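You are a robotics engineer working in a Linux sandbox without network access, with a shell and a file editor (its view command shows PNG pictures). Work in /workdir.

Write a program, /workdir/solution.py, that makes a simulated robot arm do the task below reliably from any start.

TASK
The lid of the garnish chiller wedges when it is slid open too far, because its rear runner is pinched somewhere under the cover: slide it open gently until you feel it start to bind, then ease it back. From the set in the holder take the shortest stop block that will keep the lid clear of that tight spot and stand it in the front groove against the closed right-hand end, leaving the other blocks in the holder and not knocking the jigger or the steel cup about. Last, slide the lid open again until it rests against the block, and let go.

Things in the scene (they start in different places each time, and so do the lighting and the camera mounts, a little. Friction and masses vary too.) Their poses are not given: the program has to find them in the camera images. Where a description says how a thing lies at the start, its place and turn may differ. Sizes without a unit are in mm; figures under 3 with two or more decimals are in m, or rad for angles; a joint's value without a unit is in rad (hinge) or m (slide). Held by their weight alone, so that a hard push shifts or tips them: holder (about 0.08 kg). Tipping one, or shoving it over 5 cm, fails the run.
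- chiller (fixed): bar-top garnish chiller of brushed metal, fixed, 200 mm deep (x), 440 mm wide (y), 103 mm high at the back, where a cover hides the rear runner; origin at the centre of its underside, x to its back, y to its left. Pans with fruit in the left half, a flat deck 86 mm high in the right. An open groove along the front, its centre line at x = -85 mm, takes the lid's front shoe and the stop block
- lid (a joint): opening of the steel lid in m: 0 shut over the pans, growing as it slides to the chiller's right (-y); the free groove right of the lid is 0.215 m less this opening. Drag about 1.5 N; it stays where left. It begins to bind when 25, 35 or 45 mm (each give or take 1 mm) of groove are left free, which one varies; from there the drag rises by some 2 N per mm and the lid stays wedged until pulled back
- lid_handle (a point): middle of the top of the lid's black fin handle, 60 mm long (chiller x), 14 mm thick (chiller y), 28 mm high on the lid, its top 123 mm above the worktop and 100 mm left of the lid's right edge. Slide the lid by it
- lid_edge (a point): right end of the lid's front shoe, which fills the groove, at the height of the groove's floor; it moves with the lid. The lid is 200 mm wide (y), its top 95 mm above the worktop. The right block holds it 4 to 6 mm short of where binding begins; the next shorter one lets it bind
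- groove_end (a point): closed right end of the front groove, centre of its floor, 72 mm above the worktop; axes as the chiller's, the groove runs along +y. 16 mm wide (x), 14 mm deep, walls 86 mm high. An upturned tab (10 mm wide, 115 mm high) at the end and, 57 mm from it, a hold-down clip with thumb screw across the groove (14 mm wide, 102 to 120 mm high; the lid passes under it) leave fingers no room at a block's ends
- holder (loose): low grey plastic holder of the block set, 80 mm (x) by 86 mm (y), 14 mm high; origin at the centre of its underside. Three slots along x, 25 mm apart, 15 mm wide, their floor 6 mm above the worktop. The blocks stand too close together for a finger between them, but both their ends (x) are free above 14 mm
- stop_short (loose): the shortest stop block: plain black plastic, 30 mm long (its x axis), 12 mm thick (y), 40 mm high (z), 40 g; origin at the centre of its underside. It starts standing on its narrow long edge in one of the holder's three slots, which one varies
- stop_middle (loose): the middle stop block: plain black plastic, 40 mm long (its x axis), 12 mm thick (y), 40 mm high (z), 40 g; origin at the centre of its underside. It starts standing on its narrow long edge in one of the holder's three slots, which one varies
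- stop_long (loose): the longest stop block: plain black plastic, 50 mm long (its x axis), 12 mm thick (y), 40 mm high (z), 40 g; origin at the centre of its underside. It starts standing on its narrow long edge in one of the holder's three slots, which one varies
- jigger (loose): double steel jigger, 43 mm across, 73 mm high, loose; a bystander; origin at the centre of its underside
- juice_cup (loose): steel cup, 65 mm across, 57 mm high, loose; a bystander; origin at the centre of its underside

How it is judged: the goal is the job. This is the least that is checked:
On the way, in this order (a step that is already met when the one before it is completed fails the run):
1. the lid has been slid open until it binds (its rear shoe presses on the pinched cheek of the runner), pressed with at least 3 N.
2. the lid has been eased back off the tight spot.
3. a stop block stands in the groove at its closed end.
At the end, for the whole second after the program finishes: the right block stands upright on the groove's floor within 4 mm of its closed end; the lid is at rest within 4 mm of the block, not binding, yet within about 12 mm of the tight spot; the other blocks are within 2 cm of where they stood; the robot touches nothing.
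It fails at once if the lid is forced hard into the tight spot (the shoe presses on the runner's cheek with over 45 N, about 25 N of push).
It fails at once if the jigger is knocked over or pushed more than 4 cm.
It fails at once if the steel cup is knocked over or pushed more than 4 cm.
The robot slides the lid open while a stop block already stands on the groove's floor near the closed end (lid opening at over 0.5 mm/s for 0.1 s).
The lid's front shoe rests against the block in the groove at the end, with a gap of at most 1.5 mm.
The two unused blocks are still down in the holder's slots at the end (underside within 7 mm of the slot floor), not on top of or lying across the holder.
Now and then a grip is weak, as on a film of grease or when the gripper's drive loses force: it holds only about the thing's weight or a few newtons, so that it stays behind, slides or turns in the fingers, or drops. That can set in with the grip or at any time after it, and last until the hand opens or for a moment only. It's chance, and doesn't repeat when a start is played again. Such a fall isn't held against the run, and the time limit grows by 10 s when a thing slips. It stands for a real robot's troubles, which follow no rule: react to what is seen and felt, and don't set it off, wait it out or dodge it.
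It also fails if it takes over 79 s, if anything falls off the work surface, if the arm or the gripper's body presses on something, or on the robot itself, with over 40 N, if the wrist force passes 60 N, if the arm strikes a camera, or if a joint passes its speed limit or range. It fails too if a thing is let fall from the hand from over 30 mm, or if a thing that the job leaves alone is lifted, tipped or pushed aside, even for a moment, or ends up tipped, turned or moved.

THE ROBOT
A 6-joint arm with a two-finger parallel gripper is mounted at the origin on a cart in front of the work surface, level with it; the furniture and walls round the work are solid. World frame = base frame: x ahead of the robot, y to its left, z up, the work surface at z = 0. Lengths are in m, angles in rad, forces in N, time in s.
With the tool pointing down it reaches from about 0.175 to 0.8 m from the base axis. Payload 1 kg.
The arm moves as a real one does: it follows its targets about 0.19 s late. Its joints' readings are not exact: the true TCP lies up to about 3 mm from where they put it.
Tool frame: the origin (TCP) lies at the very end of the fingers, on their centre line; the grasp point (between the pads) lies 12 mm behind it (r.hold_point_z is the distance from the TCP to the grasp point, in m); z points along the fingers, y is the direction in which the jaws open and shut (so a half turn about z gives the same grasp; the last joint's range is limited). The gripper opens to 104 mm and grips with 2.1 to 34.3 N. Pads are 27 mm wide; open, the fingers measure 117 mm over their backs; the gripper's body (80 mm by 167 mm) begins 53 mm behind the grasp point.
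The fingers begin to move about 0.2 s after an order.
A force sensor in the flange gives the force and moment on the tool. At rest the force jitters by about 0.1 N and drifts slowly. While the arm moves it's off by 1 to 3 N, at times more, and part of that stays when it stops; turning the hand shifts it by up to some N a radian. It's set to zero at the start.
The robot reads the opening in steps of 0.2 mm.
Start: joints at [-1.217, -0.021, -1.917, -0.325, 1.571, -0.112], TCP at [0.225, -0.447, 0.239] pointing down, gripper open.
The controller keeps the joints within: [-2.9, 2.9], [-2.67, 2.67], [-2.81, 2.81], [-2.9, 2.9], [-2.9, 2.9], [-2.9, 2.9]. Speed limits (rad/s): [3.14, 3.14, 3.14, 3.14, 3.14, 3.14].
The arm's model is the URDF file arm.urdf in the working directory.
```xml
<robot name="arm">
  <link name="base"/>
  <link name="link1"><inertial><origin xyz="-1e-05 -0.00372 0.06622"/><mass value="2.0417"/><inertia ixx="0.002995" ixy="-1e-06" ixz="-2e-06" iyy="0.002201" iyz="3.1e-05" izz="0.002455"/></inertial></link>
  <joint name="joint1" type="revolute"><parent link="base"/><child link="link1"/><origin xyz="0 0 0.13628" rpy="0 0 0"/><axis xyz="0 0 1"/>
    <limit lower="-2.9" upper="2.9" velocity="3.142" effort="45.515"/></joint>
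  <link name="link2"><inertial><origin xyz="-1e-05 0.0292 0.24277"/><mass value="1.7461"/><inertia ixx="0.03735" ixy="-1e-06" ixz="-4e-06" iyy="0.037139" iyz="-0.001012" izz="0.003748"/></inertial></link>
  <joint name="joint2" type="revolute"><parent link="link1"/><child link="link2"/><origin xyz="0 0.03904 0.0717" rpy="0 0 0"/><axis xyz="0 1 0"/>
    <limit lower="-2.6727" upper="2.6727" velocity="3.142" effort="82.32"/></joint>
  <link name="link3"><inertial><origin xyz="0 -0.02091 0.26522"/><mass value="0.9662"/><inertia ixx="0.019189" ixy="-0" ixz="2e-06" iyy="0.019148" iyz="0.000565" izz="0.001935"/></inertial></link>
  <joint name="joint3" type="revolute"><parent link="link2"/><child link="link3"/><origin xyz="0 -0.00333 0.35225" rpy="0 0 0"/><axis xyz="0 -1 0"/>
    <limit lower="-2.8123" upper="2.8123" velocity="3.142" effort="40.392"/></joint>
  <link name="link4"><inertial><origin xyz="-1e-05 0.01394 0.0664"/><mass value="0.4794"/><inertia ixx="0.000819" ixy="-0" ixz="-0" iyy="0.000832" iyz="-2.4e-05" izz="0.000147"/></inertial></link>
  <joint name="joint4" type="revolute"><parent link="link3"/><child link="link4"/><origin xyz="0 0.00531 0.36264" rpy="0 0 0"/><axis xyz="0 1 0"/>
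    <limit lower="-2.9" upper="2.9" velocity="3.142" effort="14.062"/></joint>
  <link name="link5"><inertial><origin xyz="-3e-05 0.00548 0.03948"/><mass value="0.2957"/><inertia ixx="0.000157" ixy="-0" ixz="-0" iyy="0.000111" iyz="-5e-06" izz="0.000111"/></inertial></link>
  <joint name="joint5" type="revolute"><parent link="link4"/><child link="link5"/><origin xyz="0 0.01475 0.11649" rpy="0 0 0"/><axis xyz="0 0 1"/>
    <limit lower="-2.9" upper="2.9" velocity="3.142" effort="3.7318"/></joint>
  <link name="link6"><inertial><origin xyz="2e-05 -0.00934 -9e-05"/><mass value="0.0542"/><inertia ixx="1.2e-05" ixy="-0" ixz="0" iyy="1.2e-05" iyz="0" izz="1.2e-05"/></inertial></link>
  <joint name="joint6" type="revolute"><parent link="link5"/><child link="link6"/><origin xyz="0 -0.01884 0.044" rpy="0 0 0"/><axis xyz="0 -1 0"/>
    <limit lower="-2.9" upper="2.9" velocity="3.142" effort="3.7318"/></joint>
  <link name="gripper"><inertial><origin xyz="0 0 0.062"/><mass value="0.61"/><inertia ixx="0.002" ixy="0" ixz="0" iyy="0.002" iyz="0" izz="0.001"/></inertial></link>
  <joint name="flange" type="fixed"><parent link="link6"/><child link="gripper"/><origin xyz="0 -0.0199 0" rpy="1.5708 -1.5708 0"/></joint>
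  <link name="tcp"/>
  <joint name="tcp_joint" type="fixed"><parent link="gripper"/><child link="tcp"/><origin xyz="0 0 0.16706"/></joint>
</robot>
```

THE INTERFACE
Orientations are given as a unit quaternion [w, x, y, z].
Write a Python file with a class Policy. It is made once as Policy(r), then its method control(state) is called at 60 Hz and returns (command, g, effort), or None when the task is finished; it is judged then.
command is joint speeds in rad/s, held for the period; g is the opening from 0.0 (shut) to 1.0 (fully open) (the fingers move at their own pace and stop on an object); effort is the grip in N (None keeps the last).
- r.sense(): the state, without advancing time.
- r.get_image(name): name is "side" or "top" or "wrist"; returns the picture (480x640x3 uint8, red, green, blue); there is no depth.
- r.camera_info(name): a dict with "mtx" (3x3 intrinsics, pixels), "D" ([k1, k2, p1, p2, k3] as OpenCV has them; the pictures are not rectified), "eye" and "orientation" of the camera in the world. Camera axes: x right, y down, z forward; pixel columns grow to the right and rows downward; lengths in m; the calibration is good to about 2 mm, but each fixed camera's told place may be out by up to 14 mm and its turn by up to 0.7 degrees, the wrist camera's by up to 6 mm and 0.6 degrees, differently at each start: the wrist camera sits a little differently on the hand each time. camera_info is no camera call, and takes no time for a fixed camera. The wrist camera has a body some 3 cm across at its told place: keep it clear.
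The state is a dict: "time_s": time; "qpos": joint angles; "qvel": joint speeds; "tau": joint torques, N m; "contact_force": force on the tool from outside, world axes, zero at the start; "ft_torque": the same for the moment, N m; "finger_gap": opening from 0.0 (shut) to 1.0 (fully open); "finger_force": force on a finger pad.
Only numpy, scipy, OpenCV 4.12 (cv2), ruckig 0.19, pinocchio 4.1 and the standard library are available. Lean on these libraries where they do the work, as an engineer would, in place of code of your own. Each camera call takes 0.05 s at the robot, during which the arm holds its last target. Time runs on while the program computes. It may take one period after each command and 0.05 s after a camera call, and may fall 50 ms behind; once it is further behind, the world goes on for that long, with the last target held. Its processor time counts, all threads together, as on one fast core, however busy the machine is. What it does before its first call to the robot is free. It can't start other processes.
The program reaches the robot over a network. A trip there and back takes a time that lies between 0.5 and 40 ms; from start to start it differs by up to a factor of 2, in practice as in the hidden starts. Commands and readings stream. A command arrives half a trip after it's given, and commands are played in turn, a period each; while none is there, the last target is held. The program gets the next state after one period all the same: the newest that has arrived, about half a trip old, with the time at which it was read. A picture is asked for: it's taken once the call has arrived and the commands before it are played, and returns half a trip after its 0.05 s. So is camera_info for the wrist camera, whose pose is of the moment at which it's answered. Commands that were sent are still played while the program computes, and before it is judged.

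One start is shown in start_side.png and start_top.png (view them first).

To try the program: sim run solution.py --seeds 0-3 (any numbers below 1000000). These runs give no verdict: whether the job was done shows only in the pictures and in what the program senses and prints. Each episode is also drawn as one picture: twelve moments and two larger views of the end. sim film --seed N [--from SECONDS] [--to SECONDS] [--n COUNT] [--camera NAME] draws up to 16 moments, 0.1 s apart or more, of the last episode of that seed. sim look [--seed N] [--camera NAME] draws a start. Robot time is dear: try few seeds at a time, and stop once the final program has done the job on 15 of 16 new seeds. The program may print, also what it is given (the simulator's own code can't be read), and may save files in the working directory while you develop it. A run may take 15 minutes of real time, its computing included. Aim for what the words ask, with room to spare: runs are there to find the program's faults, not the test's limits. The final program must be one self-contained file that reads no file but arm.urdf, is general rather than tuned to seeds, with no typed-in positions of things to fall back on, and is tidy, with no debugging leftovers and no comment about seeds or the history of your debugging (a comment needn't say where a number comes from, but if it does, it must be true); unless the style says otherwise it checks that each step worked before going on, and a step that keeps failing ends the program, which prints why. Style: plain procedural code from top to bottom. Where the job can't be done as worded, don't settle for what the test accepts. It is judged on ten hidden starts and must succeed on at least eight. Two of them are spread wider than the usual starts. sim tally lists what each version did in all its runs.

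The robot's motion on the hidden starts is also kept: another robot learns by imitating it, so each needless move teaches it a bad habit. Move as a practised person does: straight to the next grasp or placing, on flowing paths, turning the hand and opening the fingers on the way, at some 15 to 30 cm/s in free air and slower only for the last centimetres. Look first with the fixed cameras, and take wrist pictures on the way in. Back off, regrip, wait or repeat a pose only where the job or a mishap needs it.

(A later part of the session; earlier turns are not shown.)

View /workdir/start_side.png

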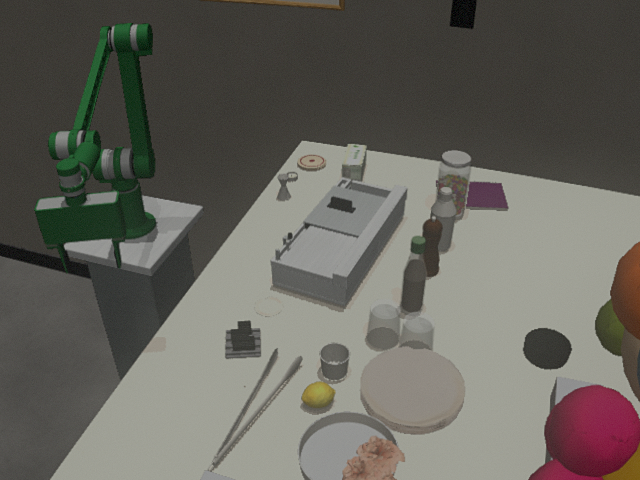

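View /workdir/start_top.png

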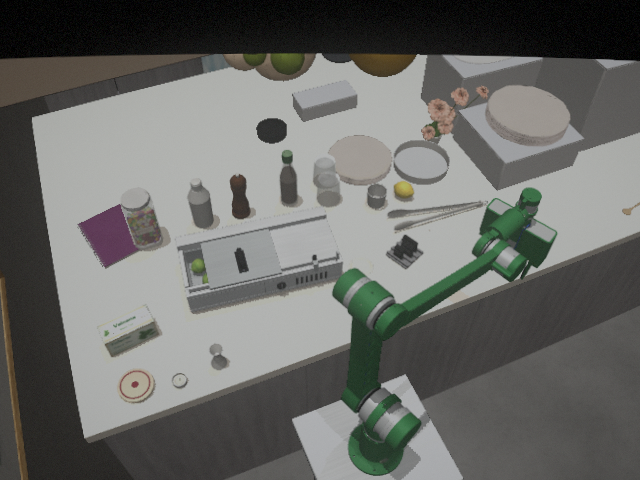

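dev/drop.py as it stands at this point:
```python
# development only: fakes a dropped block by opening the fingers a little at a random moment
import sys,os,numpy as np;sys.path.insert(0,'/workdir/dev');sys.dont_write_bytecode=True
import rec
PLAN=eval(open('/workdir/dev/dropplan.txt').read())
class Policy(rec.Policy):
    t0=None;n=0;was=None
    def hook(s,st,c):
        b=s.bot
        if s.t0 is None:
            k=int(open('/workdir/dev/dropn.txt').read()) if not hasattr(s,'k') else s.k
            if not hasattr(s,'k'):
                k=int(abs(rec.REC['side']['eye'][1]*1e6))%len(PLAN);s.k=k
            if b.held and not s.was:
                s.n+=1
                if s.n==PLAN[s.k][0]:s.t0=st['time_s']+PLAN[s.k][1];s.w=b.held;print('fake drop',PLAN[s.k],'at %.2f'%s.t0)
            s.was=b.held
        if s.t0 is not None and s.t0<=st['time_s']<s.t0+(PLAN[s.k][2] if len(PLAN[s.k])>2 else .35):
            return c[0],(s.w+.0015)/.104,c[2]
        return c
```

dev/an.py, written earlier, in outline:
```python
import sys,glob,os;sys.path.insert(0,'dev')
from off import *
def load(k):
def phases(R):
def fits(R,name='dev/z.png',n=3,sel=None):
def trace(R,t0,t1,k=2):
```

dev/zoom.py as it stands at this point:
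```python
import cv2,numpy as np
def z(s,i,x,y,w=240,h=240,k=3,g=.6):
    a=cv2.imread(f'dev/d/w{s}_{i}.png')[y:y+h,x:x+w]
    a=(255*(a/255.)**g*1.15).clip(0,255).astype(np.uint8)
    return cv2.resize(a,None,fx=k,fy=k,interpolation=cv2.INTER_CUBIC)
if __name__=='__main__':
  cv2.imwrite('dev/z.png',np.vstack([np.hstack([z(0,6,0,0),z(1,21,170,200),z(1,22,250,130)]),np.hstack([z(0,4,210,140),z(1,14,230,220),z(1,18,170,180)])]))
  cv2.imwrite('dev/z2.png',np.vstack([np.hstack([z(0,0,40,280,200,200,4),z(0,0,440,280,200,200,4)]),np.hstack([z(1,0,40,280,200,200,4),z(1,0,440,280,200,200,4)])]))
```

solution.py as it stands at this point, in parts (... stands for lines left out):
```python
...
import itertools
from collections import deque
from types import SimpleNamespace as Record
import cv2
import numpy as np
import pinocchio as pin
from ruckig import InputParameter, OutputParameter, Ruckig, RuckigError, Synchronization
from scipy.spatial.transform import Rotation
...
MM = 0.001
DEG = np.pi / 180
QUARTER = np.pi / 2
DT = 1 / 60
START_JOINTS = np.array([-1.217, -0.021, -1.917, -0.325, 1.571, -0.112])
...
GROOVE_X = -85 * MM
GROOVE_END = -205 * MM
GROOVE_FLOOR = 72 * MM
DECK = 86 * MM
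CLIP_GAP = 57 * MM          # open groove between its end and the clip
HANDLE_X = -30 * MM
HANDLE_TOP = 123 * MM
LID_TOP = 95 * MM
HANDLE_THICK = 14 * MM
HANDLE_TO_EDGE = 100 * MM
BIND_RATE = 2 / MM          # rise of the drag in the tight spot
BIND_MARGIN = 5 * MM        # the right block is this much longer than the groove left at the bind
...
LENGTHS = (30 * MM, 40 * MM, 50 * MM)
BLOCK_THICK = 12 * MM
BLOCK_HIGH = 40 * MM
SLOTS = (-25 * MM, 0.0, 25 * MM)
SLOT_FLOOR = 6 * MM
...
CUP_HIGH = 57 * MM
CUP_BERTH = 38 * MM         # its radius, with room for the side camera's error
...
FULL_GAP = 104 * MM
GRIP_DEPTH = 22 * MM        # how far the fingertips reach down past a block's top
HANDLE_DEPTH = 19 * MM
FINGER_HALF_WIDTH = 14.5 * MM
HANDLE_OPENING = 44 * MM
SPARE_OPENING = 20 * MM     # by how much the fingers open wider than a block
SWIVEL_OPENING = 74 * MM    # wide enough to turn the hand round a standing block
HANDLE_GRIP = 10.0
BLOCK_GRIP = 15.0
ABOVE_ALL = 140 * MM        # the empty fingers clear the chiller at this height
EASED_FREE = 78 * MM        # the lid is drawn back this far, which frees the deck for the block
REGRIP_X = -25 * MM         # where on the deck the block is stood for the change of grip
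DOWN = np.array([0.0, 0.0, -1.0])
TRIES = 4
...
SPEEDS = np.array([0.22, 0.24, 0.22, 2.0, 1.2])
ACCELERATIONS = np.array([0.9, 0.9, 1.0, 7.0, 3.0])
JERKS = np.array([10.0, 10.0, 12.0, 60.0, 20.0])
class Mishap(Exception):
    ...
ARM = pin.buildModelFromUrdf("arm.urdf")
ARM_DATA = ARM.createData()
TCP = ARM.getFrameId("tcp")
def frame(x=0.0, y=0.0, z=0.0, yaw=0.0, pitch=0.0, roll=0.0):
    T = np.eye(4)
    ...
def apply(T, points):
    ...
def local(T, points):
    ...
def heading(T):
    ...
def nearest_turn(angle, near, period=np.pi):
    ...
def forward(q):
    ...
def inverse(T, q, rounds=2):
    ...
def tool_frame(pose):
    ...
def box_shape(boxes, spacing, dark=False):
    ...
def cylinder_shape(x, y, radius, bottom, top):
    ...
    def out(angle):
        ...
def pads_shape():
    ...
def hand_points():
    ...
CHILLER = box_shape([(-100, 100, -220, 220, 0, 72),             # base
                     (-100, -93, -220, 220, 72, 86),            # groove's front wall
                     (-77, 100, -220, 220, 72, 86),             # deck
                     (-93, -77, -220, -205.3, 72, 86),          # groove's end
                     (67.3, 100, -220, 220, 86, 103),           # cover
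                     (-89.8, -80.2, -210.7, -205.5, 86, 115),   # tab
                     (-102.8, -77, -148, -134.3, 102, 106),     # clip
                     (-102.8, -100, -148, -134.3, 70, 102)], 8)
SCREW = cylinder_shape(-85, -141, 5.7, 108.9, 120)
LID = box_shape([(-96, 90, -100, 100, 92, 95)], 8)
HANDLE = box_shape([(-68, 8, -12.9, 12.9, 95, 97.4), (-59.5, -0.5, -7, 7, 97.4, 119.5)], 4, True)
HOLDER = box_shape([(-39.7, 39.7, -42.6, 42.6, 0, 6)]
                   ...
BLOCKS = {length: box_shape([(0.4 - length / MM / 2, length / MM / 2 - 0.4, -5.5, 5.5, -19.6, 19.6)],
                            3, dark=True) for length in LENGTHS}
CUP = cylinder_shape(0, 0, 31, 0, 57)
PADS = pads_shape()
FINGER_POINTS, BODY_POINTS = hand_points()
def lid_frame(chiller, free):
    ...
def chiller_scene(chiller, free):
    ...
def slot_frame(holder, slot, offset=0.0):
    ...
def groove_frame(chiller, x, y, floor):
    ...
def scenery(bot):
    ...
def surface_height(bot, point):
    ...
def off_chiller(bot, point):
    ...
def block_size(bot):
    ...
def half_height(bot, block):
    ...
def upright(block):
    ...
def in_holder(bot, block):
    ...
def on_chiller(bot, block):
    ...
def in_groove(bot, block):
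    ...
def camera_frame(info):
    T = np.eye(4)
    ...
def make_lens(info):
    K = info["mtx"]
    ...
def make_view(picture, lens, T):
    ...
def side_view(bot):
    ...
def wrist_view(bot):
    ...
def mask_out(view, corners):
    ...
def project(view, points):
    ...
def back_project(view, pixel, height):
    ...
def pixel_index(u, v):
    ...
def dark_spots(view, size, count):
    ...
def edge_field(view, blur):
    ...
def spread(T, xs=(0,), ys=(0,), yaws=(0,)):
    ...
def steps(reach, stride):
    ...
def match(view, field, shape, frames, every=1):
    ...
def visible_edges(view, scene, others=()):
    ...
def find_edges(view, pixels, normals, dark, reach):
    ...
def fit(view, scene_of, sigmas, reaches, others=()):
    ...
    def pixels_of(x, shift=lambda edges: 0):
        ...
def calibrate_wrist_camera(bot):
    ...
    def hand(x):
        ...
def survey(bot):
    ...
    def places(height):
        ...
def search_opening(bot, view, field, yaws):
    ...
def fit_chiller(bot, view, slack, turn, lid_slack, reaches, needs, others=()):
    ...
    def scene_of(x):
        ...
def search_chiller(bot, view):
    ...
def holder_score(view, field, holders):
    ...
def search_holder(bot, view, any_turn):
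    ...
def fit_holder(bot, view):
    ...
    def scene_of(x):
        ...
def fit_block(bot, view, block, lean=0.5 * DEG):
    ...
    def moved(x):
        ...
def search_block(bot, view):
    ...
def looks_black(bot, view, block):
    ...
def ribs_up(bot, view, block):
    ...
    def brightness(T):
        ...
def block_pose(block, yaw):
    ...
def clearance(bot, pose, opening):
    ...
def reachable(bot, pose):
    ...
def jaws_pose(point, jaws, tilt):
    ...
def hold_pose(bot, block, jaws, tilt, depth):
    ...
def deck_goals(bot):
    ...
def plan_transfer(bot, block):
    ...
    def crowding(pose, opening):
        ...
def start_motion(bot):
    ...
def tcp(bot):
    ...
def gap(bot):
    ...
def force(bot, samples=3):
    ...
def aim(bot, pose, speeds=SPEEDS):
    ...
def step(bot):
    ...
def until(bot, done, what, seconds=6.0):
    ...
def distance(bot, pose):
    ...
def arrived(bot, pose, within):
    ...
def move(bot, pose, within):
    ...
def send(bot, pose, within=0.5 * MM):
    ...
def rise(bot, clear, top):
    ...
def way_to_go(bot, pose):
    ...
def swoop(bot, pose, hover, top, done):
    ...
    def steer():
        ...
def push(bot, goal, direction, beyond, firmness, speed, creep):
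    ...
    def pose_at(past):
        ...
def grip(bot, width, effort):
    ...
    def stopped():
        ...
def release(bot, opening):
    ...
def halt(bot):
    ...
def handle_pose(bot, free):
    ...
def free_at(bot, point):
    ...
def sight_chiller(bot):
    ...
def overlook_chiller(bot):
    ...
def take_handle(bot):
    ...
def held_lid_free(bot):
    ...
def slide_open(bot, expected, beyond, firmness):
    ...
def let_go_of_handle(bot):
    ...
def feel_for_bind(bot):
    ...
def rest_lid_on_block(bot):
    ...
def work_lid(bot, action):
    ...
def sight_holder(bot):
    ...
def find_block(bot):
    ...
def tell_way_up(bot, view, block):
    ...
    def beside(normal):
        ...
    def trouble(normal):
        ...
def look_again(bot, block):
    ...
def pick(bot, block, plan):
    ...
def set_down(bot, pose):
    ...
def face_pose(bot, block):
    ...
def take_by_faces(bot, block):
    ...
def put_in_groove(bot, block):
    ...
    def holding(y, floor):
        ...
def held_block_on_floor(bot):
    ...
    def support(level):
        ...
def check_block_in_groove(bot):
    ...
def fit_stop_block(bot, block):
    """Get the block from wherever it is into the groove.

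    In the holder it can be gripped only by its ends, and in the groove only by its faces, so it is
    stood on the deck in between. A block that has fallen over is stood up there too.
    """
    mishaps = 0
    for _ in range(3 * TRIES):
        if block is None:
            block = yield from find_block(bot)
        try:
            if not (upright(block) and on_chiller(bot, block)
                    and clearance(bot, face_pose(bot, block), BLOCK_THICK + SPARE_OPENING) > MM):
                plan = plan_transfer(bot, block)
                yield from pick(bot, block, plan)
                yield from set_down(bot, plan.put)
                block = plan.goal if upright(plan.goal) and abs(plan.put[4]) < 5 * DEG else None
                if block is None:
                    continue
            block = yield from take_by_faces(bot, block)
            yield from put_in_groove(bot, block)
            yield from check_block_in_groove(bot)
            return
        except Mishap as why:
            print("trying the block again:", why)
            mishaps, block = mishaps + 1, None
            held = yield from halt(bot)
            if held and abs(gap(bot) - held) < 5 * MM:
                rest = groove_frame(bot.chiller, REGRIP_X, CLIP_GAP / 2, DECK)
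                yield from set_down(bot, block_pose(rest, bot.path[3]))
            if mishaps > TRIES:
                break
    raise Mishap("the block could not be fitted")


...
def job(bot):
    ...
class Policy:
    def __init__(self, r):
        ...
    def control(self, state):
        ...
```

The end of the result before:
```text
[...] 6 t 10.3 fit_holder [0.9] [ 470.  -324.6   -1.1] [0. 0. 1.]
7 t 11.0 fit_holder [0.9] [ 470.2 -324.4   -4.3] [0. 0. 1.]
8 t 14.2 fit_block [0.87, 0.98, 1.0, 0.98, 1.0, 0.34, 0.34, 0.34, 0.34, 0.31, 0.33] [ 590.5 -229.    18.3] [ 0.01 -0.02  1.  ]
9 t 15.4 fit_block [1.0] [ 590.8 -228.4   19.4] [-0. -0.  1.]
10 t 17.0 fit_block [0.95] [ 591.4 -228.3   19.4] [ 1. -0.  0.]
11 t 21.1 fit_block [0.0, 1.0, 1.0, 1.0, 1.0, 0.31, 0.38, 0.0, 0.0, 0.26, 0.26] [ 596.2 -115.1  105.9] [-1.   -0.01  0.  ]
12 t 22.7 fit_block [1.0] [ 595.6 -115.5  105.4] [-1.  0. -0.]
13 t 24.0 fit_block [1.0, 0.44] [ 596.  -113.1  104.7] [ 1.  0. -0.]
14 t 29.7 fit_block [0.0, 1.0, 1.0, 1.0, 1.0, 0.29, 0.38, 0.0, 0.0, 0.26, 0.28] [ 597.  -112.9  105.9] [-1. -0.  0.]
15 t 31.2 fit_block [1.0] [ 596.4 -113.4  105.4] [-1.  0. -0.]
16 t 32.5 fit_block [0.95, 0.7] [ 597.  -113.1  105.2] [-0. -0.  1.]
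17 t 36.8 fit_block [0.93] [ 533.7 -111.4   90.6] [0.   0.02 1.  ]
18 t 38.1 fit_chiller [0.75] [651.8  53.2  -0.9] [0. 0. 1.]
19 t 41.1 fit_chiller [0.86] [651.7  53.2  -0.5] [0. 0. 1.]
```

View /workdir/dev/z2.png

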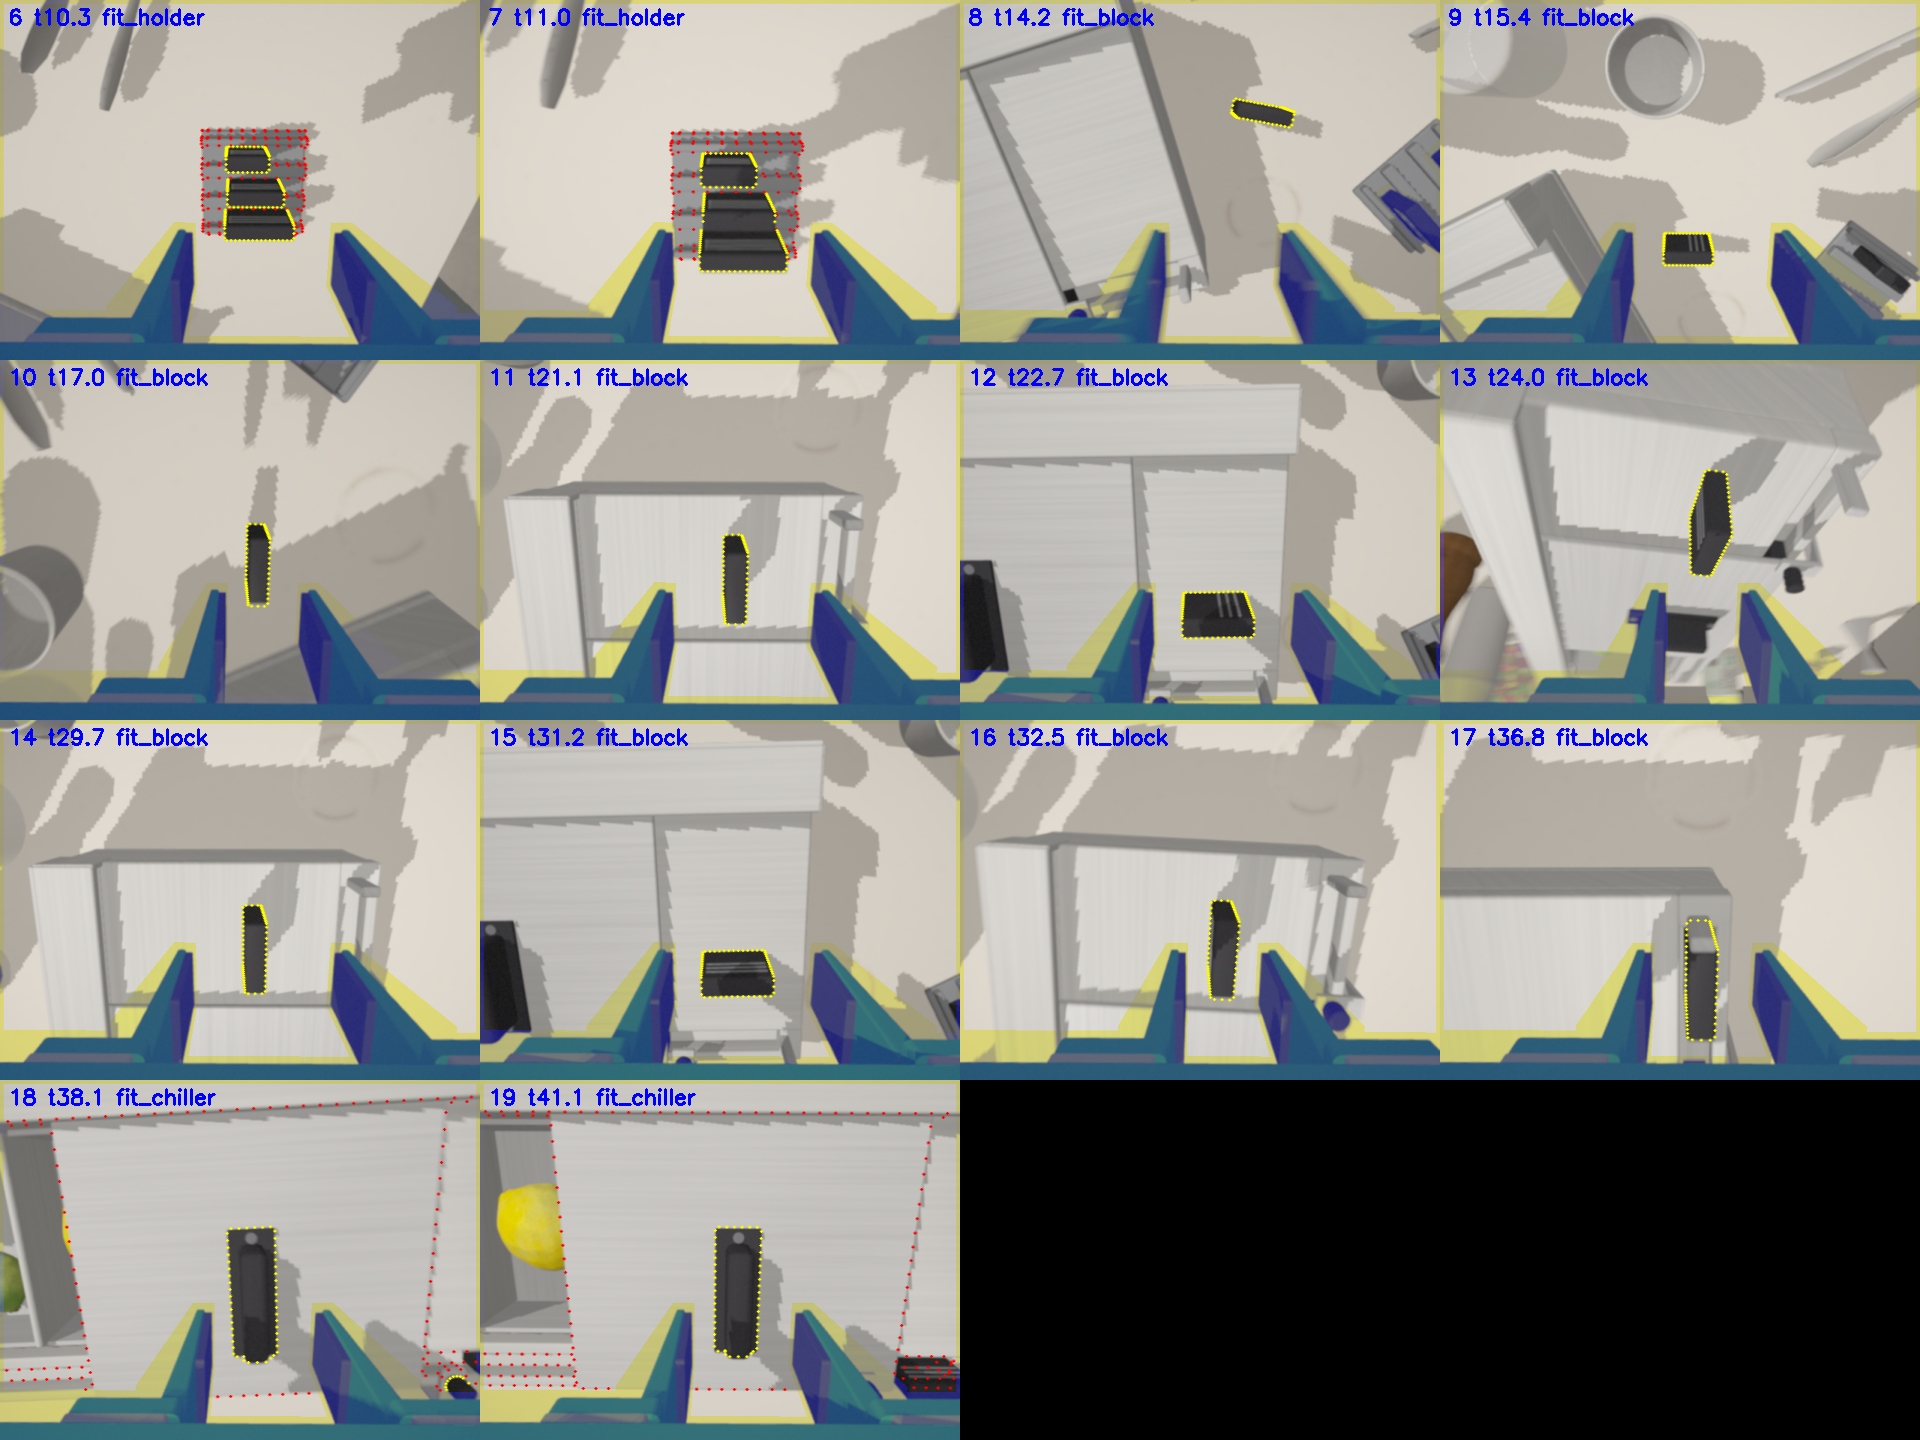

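```bash
cd /workdir && export OMP_NUM_THREADS=1 OPENBLAS_NUM_THREADS=1; python3 - <<'E'
s=open('solution.py').read()
a='''                block = plan.goal if upright(plan.goal) and abs(plan.put[4]) < 5 * DEG else None
                if block is None:
                    continue
'''
b='''                block = plan.goal
                if not upright(block) or abs(plan.put[4]) > 5 * DEG:
                    yield from rise(bot, ABOVE_ALL + 10 * MM, ABOVE_ALL + 20 * MM)
                    continue
'''
assert a in s
open('solution.py','w').write(s.replace(a,b))
E
echo "[(2,0.0,0.7)]" > dev/dropplan.txt && sim run dev/drop.py --seeds 12 2>&1 | tail -20;python3 - <<'E'
import sys;sys.path.insert(0,'dev')
import an
R=an.load('-1');an.phases(R);an.best(R,'dev/z1.png',4,4)
E
echo "[(2,1.3)]" > dev/dropplan.txt && sim run dev/drop.py --seeds 13 2>&1 | tail -20; python3 - <<'E'
import sys;sys.path.insert(0,'dev')
import an
R=an.load('-1');an.phases(R);an.best(R,'dev/z2.png',4,4)
E
```

View /workdir/dev/z1.png

View /workdir/dev/z2.png

```text
seed 12: ran (28.03 s, 0.28 s of it while the program computed)
  peaks (forces smoothed over 0.04 s; joint_speed as a share of its limit): {'wrist_N': 13.71, 'joint_speed': 0.64}
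  printed:
    the lid binds with 36.5 mm of groove free: taking the 40 mm block
    fake drop (2, 0.0, 0.7) at 10.34
    trying the block again: the fingers lost their hold
    the lid rests on the block with 39.7 mm of groove free
    done
    weak/lost from 10.56 to 11.29 (45 ticks) ['fit_stop_block/set_down/rise']
    min supports [('brate', 0.93), ('chill', 0.78), ('chill', 0.79), ('chill', 0.85), ('holde', 0.74), ('holde', 0.98), ('holde', 0.78), ('holde', 0.97), ('block', 0.98), ('chill', 0.66), ('block', 0.86), ('chill', 0.89), ('chill', 0.81)]
    rec r_1001913
seed 12 drawn, picture: /workdir/pics/film_23_12.png
1 run
  0.00 sight_chiller/swoop [ 224.1 -444.5  235.1] [0. 0. 0.] gap 104.0
  2.57 work_lid/take_handle/swoop [489.1   3.1 229.1] [ 0.2 -1.4  0.6] gap 44.0
  3.58 work_lid/take_handle/grip [544.9 120.2 112.7] [ 0.7 -1.5 -0.2] gap 44.0
  4.00 work_lid/feel_for_bind/slide_open/push [545.7 117.1 104.6] [-2.8 -0.4  3.6] gap 13.9
  6.27 work_lid/feel_for_bind/move [528.4 -19.2 104.5] [5.  4.6 4.7] gap 13.9
  6.92 work_lid/feel_for_bind/let_go_of_handle/release [532.2  11.3 104.3] [ 6.3 -2.3  3.4] gap 14.1
  7.15 work_lid/feel_for_bind/let_go_of_handle/rise [532.3  20.5 103.3] [-0.1 -2.8  1. ] gap 16.2
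  7.42 sight_holder/swoop [530.6  25.4 104.1] [ 1.7 -2.4 -0. ] gap 43.8
  8.73 sight_holder [ 576.7 -202.2  160.1] [-0.6  1.4  0.3] gap 60.0
  8.83 fit_stop_block/pick/swoop [ 580.4 -225.7  160.1] [0.8 1.1 0.3] gap 60.0
  9.97 fit_stop_block/pick/grip [ 590.5 -266.6   27.3] [-0.6  1.1  0.5] gap 60.0
 10.34 fit_stop_block/set_down/rise [ 591.  -265.2   24.5] [-0.6  0.9  1.2] gap 40.0
 10.93 fit_stop_block/set_down/swoop [ 590.1 -264.5   76.5] [-0.9  1.5 -0.1] gap 41.5
 11.31 fit_stop_block/halt [ 586.1 -255.   149.8] [-0.5  1.  -0.5] gap 33.5
 12.22 fit_stop_block/find_block/release [ 569.5 -217.5  159.3] [-1.5  0.  -0.4] gap 0.4
 12.46 fit_stop_block/pick/swoop [ 570.9 -227.1  159.3] [-0.6  0.6  0.2] gap 2.5
 13.83 fit_stop_block/pick/grip [ 591.4 -265.3   27.7] [-0.2  0.9  1. ] gap 60.0
 14.20 fit_stop_block/set_down/rise [ 591.2 -265.3   24.5] [-0.5  1.   1.2] gap 40.0
 14.78 fit_stop_block/set_down/swoop [ 590.4 -263.6   76.2] [-1.5  0.7  0. ] gap 40.0
 15.73 fit_stop_block/set_down/push [ 534.5 -151.2  158.4] [ 0.7 -1.7  0.7] gap 40.0
 16.80 fit_stop_block/set_down/release [ 519.6 -124.9  104.2] [ 0.1 -0.6  3.1] gap 40.0
 17.03 fit_stop_block/take_by_faces/move [ 520.  -125.1  103.8] [ 1.1 -2.   0.7] gap 42.1
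 18.34 fit_stop_block/take_by_faces/grip [ 518.5 -125.7  102.8] [-0.1  1.5  0.7] gap 74.1
 18.86 fit_stop_block/put_in_groove/rise [ 520.  -125.2  104.5] [-0.2  1.2  0. ] gap 12.0
 18.94 fit_stop_block/put_in_groove/move [ 520.1 -125.   104.6] [-0.   1.3  0.3] gap 12.0
 19.81 fit_stop_block/put_in_groove/push [ 462.6 -115.5  111.4] [ 0.6  0.7 -0.3] gap 12.0
 21.57 fit_stop_block/put_in_groove/send [ 459.9 -124.8   90.4] [-1.7  6.   5.7] gap 12.0
 21.73 fit_stop_block/put_in_groove/release [ 459.9 -124.8   90.4] [-3.3  8.3  8. ] gap 12.0
 21.96 fit_stop_block/check_block_in_groove/rise [ 459.  -126.7   90.1] [0.6 3.  2.6] gap 14.1
 22.27 work_lid/take_handle/swoop [ 457.9 -125.4   96.3] [-0.4  2.  -0.9] gap 44.0
 23.93 work_lid/take_handle/grip [534.1  21.5 112.9] [ 1.1 -0.7  0.9] gap 44.0
 24.34 work_lid/rest_lid_on_block/slide_open/push [533.6  19.5 104.4] [-0.3 -0.9  2.3] gap 13.9
 25.49 work_lid/rest_lid_on_block/send [530.1 -12.6 104. ] [-1.6  4.5  5.7] gap 14.1
 25.69 work_lid/rest_lid_on_block/let_go_of_handle/release [530.1 -12.6 104. ] [0.  8.1 4.8] gap 14.1
 25.93 work_lid/rest_lid_on_block/let_go_of_handle/rise [529.6 -13.6 103.8] [0.9 1.  1.1] gap 16.0
 26.19 work_lid/rest_lid_on_block/move [527.  -14.8 105. ] [ 1.9 -1.7 -0.2] gap 43.8
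slow ticks [(0.0, 537), (2.6, 57), (3.3, 29), (8.7, 56), (8.8, 27), (9.5, 43), (12.5, 55), (13.4, 34), (18.2, 29), (22.3, 19), (23.6, 28)]
4 t 8.7 fit_holder [0.85] [ 585.7 -267.3    1.3] [0. 0. 1.]
5 t 9.5 fit_holder [0.98] [ 585.6 -265.5    0.2] [0. 0. 1.]
6 t 12.5 fit_holder [0.86] [ 585.8 -265.4    0.8] [0. 0. 1.]
7 t 13.4 fit_holder [0.99] [ 585.6 -265.4   -1.5] [0. 0. 1.]
8 t 18.2 fit_block [0.98, 0.66] [ 520.3 -124.8  107.2] [-0.   -0.01  1.  ]
9 t 22.3 fit_block [0.86] [ 459.5 -124.7   92.1] [0.01 0.01 1.  ]
10 t 23.6 fit_chiller [0.89] [567.1  48.6  -0.3] [0. 0. 1.]
11 t 26.6 fit_chiller [0.81] [567.2  48.6  -0.4] [0. 0. 1.]
seed 13: ran (40.64 s, 0.57 s of it while the program computed)
  peaks (forces smoothed over 0.04 s; joint_speed as a share of its limit): {'wrist_N': 13.31, 'joint_speed': 0.63}
  printed:
    the lid binds with 44.3 mm of groove free: taking the 50 mm block
    fake drop (2, 1.3) at 11.70
    trying the block again: the fingers lost their hold
    trying the lid again: the lid stopped with 42.4 mm of groove free, not on the block
    trying the lid again: the handle is not where it should be
    trying the lid again: the lid stopped with 41.7 mm of groove free, not on the block
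    trying the lid again: the handle is not where it should be
    stopping: the lid could not be worked
    weak/lost from 11.93 to 12.30 (23 ticks) ['fit_stop_block/set_down/swoop']
    min supports [('brate', 0.97), ('chill', 0.65), ('chill', 0.76), ('chill', 0.81), ('holde', 0.83), ('holde', 1.0), ('holde', 0.0), ('block', 0.81), ('block', 0.92), ('block', 1.0), ('block', 1.0), ('block', 0.83), ('block', 0.95), ('block', 1.0)]
    rec r_1008878
seed 13 drawn, picture: /workdir/pics/film_24_13.png
1 run
  0.00 sight_chiller/swoop [ 224.1 -444.5  235.1] [0. 0. 0.] gap 104.0
  2.63 work_lid/take_handle/swoop [537.4  12.7 229.4] [ 0.7 -3.4  0.5] gap 44.0
  3.66 work_lid/take_handle/grip [606.4 119.2 112. ] [ 1.9 -3.4  0.5] gap 44.0
  4.06 work_lid/feel_for_bind/slide_open/push [607.1 117.2 104.3] [-1.8 -3.1  3. ] gap 13.9
  6.06 work_lid/feel_for_bind/move [593.4 -29.8 104.2] [-0.3  3.2  6.8] gap 14.1
  6.64 work_lid/feel_for_bind/let_go_of_handle/release [595.5  -7.2 104. ] [ 3.9 -5.5  1.7] gap 14.1
  6.88 work_lid/feel_for_bind/let_go_of_handle/rise [595.7   4.8 103. ] [ 0.8 -3.4 -0.6] gap 17.3
  7.14 sight_holder/swoop [594.3   8.3 104.4] [ 1.9 -3.4 -0.8] gap 43.8
  8.81 sight_holder [ 473.3 -308.3  160.6] [-1.1  1.9 -0.6] gap 70.1
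  8.90 fit_stop_block/pick/swoop [ 464.4 -329.9  160.6] [-0.3  0.3  0.5] gap 70.1
 10.03 fit_stop_block/pick/grip [ 454.5 -398.9   27.3] [0.6 1.7 0.7] gap 70.1
 10.40 fit_stop_block/set_down/rise [ 454.5 -398.4   24.5] [0.3 1.8 1.3] gap 50.1
 10.75 fit_stop_block/set_down/swoop [ 453.2 -396.3   34.3] [ 0.7  1.5 -1.6] gap 50.1
 12.05 fit_stop_block/set_down/push [ 572.6 -170.2  158.4] [ 1.5 -3.1  0. ] gap 51.4
 12.32 fit_stop_block/halt [ 587.1 -143.9  138.1] [ 1.  -2.9  0.9] gap 41.7
 12.42 fit_stop_block/find_block/release [ 587.4 -143.   127.5] [ 1.3 -2.9  1.1] gap 15.6
 12.72 fit_stop_block/find_block/rise [ 585.9 -143.3  121.1] [ 1.5 -3.1 -0.7] gap 18.3
 12.90 fit_stop_block/find_block/move [ 587.2 -144.2  134.2] [ 1.9 -3.4 -0.1] gap 64.8
 13.30 fit_stop_block/find_block/tell_way_up/move [ 587.6 -144.3  157.4] [ 1.5 -3.3  0.2] gap 69.9
 14.56 fit_stop_block/pick/swoop [ 604.  -275.   160.4] [ 1.4 -1.9 -0.2] gap 70.1
 16.66 fit_stop_block/pick/grip [ 548.6 -257.4   32.1] [2.6 3.5 1. ] gap 32.0
 17.02 fit_stop_block/set_down/rise [ 546.9 -258.9   29.8] [2.4 3.3 0.7] gap 12.0
 17.68 fit_stop_block/set_down/swoop [ 546.1 -257.9   97.6] [ 2.1  3.  -1. ] gap 12.0
 18.38 fit_stop_block/set_down/push [ 575.5 -175.5  167.1] [ 2.   3.  -0.7] gap 12.0
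 19.31 fit_stop_block/set_down/release [ 587.4 -143.9  115.7] [0.4 1.9 2. ] gap 12.0
 19.54 fit_stop_block/rise [ 587.8 -144.2  115.2] [0.6 2.1 0.5] gap 15.2
 19.88 fit_stop_block/pick/swoop [ 585.7 -143.1  123.2] [ 1.2  2.4 -1.2] gap 73.5
 21.49 fit_stop_block/pick/grip [ 587.8 -148.4  117. ] [ 1.  -3.3  0. ] gap 32.0
 21.86 fit_stop_block/set_down/rise [ 587.9 -148.3  113.8] [ 0.6 -2.7  0.7] gap 12.0
 22.02 fit_stop_block/set_down/swoop [ 587.9 -148.3  113.8] [ 1.3 -3.1  0.8] gap 12.0
 23.57 fit_stop_block/set_down/push [ 589.3 -139.5  134.3] [ 0.7  4.4 -1.9] gap 12.0
 24.11 fit_stop_block/set_down/release [ 590.7 -139.   116.3] [0.4 9.6 4. ] gap 12.0
 24.34 fit_stop_block/rise [ 590.  -138.1  113.1] [ 3.5  6.9 -4.8] gap 15.2
 24.73 fit_stop_block/take_by_faces/swoop [ 586.2 -141.4  125.2] [ 2.1  4.8 -4. ] gap 73.9
 25.91 fit_stop_block/take_by_faces/move [ 587.6 -144.9  140.5] [0.6 2.1 0.3] gap 32.0
 26.27 fit_stop_block/take_by_faces/grip [ 589.5 -143.3  107.9] [1.5 1.7 0.4] gap 32.0
 26.63 fit_stop_block/put_in_groove/rise [ 590.8 -141.2  103.9] [1.1 1.8 0.3] gap 12.0
 26.75 fit_stop_block/put_in_groove/move [ 591.  -141.2  103.9] [1.  1.6 0. ] gap 12.0
 27.62 fit_stop_block/put_in_groove/push [ 529.9 -137.5  112.1] [ 2.1  2.1 -0.2] gap 12.0
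 29.12 fit_stop_block/put_in_groove/send [ 527.5 -141.1   90.3] [0.4 4.6 0.6] gap 12.0
 29.28 fit_stop_block/put_in_groove/release [ 527.6 -141.1   90.3] [-0.6  8.3  1.7] gap 12.0
 29.50 fit_stop_block/check_block_in_groove/rise [ 527.3 -142.3   90.5] [ 1.1  2.3 -0.1] gap 13.1
 29.80 work_lid/take_handle/swoop [ 526.9 -142.6   97.4] [ 0.4  2.5 -0.4] gap 43.8
 31.43 work_lid/take_handle/grip [596.9   4.4 113.4] [ 1.  -3.2 -0.5] gap 44.0
 31.82 work_lid/rest_lid_on_block/slide_open/push [596.7   3.3 104.4] [ 0.3 -3.3  2.1] gap 13.9
 33.33 work_lid/rest_lid_on_block/send [593.8 -29.2 104.3] [-5.4  2.4  8.5] gap 14.1
 33.51 work_lid/halt [593.7 -30.  104.2] [-5.8  3.8  8.5] gap 14.1
 33.59 work_lid/release [593.7 -30.  104.2] [-5.3  2.6  8.6] gap 14.1
 33.89 work_lid/overlook_chiller/rise [593.1 -31.6 103.5] [ 2.2 -3.4  0.6] gap 31.8
 34.24 work_lid/overlook_chiller/move [592.6 -31.  112.3] [ 1.5 -3.9 -0.2] gap 44.0
 35.21 work_lid/take_handle/swoop [595.  -14.6 285.7] [ 1.4 -3.4 -0. ] gap 44.0
 36.52 work_lid/take_handle/grip [594.4 -32.7 112. ] [ 2.2 -3.7 -0.2] gap 44.0
 36.92 work_lid/rest_lid_on_block/slide_open/push [593.8 -29.8 104.5] [ 1.5 -4.1  1. ] gap 13.9
 37.37 work_lid/rest_lid_on_block/send [593.9 -29.9 104.4] [-2.1  1.1  6. ] gap 14.1
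 37.50 work_lid/halt [593.9 -30.  104.4] [-2.7  2.2  6.7] gap 14.1
 37.58 work_lid/release [593.9 -30.  104.4] [-1.8  1.3  6.2] gap 14.1
 37.89 work_lid/overlook_chiller/rise [592.9 -31.2 102.9] [ 1.3 -3.3  0.3] gap 33.7
 38.24 work_lid/overlook_chiller/move [592.8 -31.  112.4] [ 2.4 -3.4 -2.1] gap 44.0
slow ticks [(0.0, 690), (2.6, 72), (3.4, 27), (8.8, 35), (8.9, 25), (8.9, 15), (9.6, 42), (13.3, 354), (14.6, 142), (16.1, 24), (19.9, 143), (25.9, 32), (29.8, 24), (31.1, 33), (33.8, 25), (35.2, 56), (36.2, 29), (37.8, 24), (38.7, 11)]
4 t 8.8 fit_holder [0.8] [ 452.4 -372.9    2. ] [0. 0. 1.]
5 t 9.6 fit_holder [0.83] [ 451.  -373.     0.1] [0. 0. 1.]
6 t 13.3 fit_block [0.73, 0.81, 0.92, 1.0, 1.0, 0.83, 0.95, 1.0, 0.98, 0.3, 0.34] [ 546.5 -258.1   19.7] [ 0.   -0.01  1.  ]
7 t 14.6 fit_block [0.62] [ 553.2 -255.1   26. ] [-1.    0.03  0.01]
8 t 16.1 fit_block [0.69] [ 546.8 -258.    26.1] [ 1.    0.03 -0.01]
9 t 19.9 fit_block [0.95, 0.78] [ 587.6 -148.2  110.4] [ 1.    0.01 -0.  ]
10 t 25.9 fit_block [0.69, 0.81] [ 591.2 -141.3  106.3] [-0.   -0.01  1.  ]
11 t 29.8 fit_block [0.86] [ 526.8 -141.2   93.5] [-0.01 -0.05  1.  ]
12 t 31.1 fit_chiller [0.77] [629.   30.4  -0.3] [0. 0. 1.]
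13 t 33.8 fit_chiller [0.0] [628.4  30.4  -0.3] [0. 0. 1.]
14 t 35.2 fit_chiller [0.73] [630.2  30.2  -0.1] [0. 0. 1.]
15 t 36.2 fit_chiller [0.81] [629.2  30.4  -0.3] [0. 0. 1.]
16 t 37.8 fit_chiller [0.0] [628.3  30.5  -0.5] [0. 0. 1.]
17 t 39.2 fit_chiller [0.71] [630.3  30.3  -0.3] [0. 0. 1.]
```

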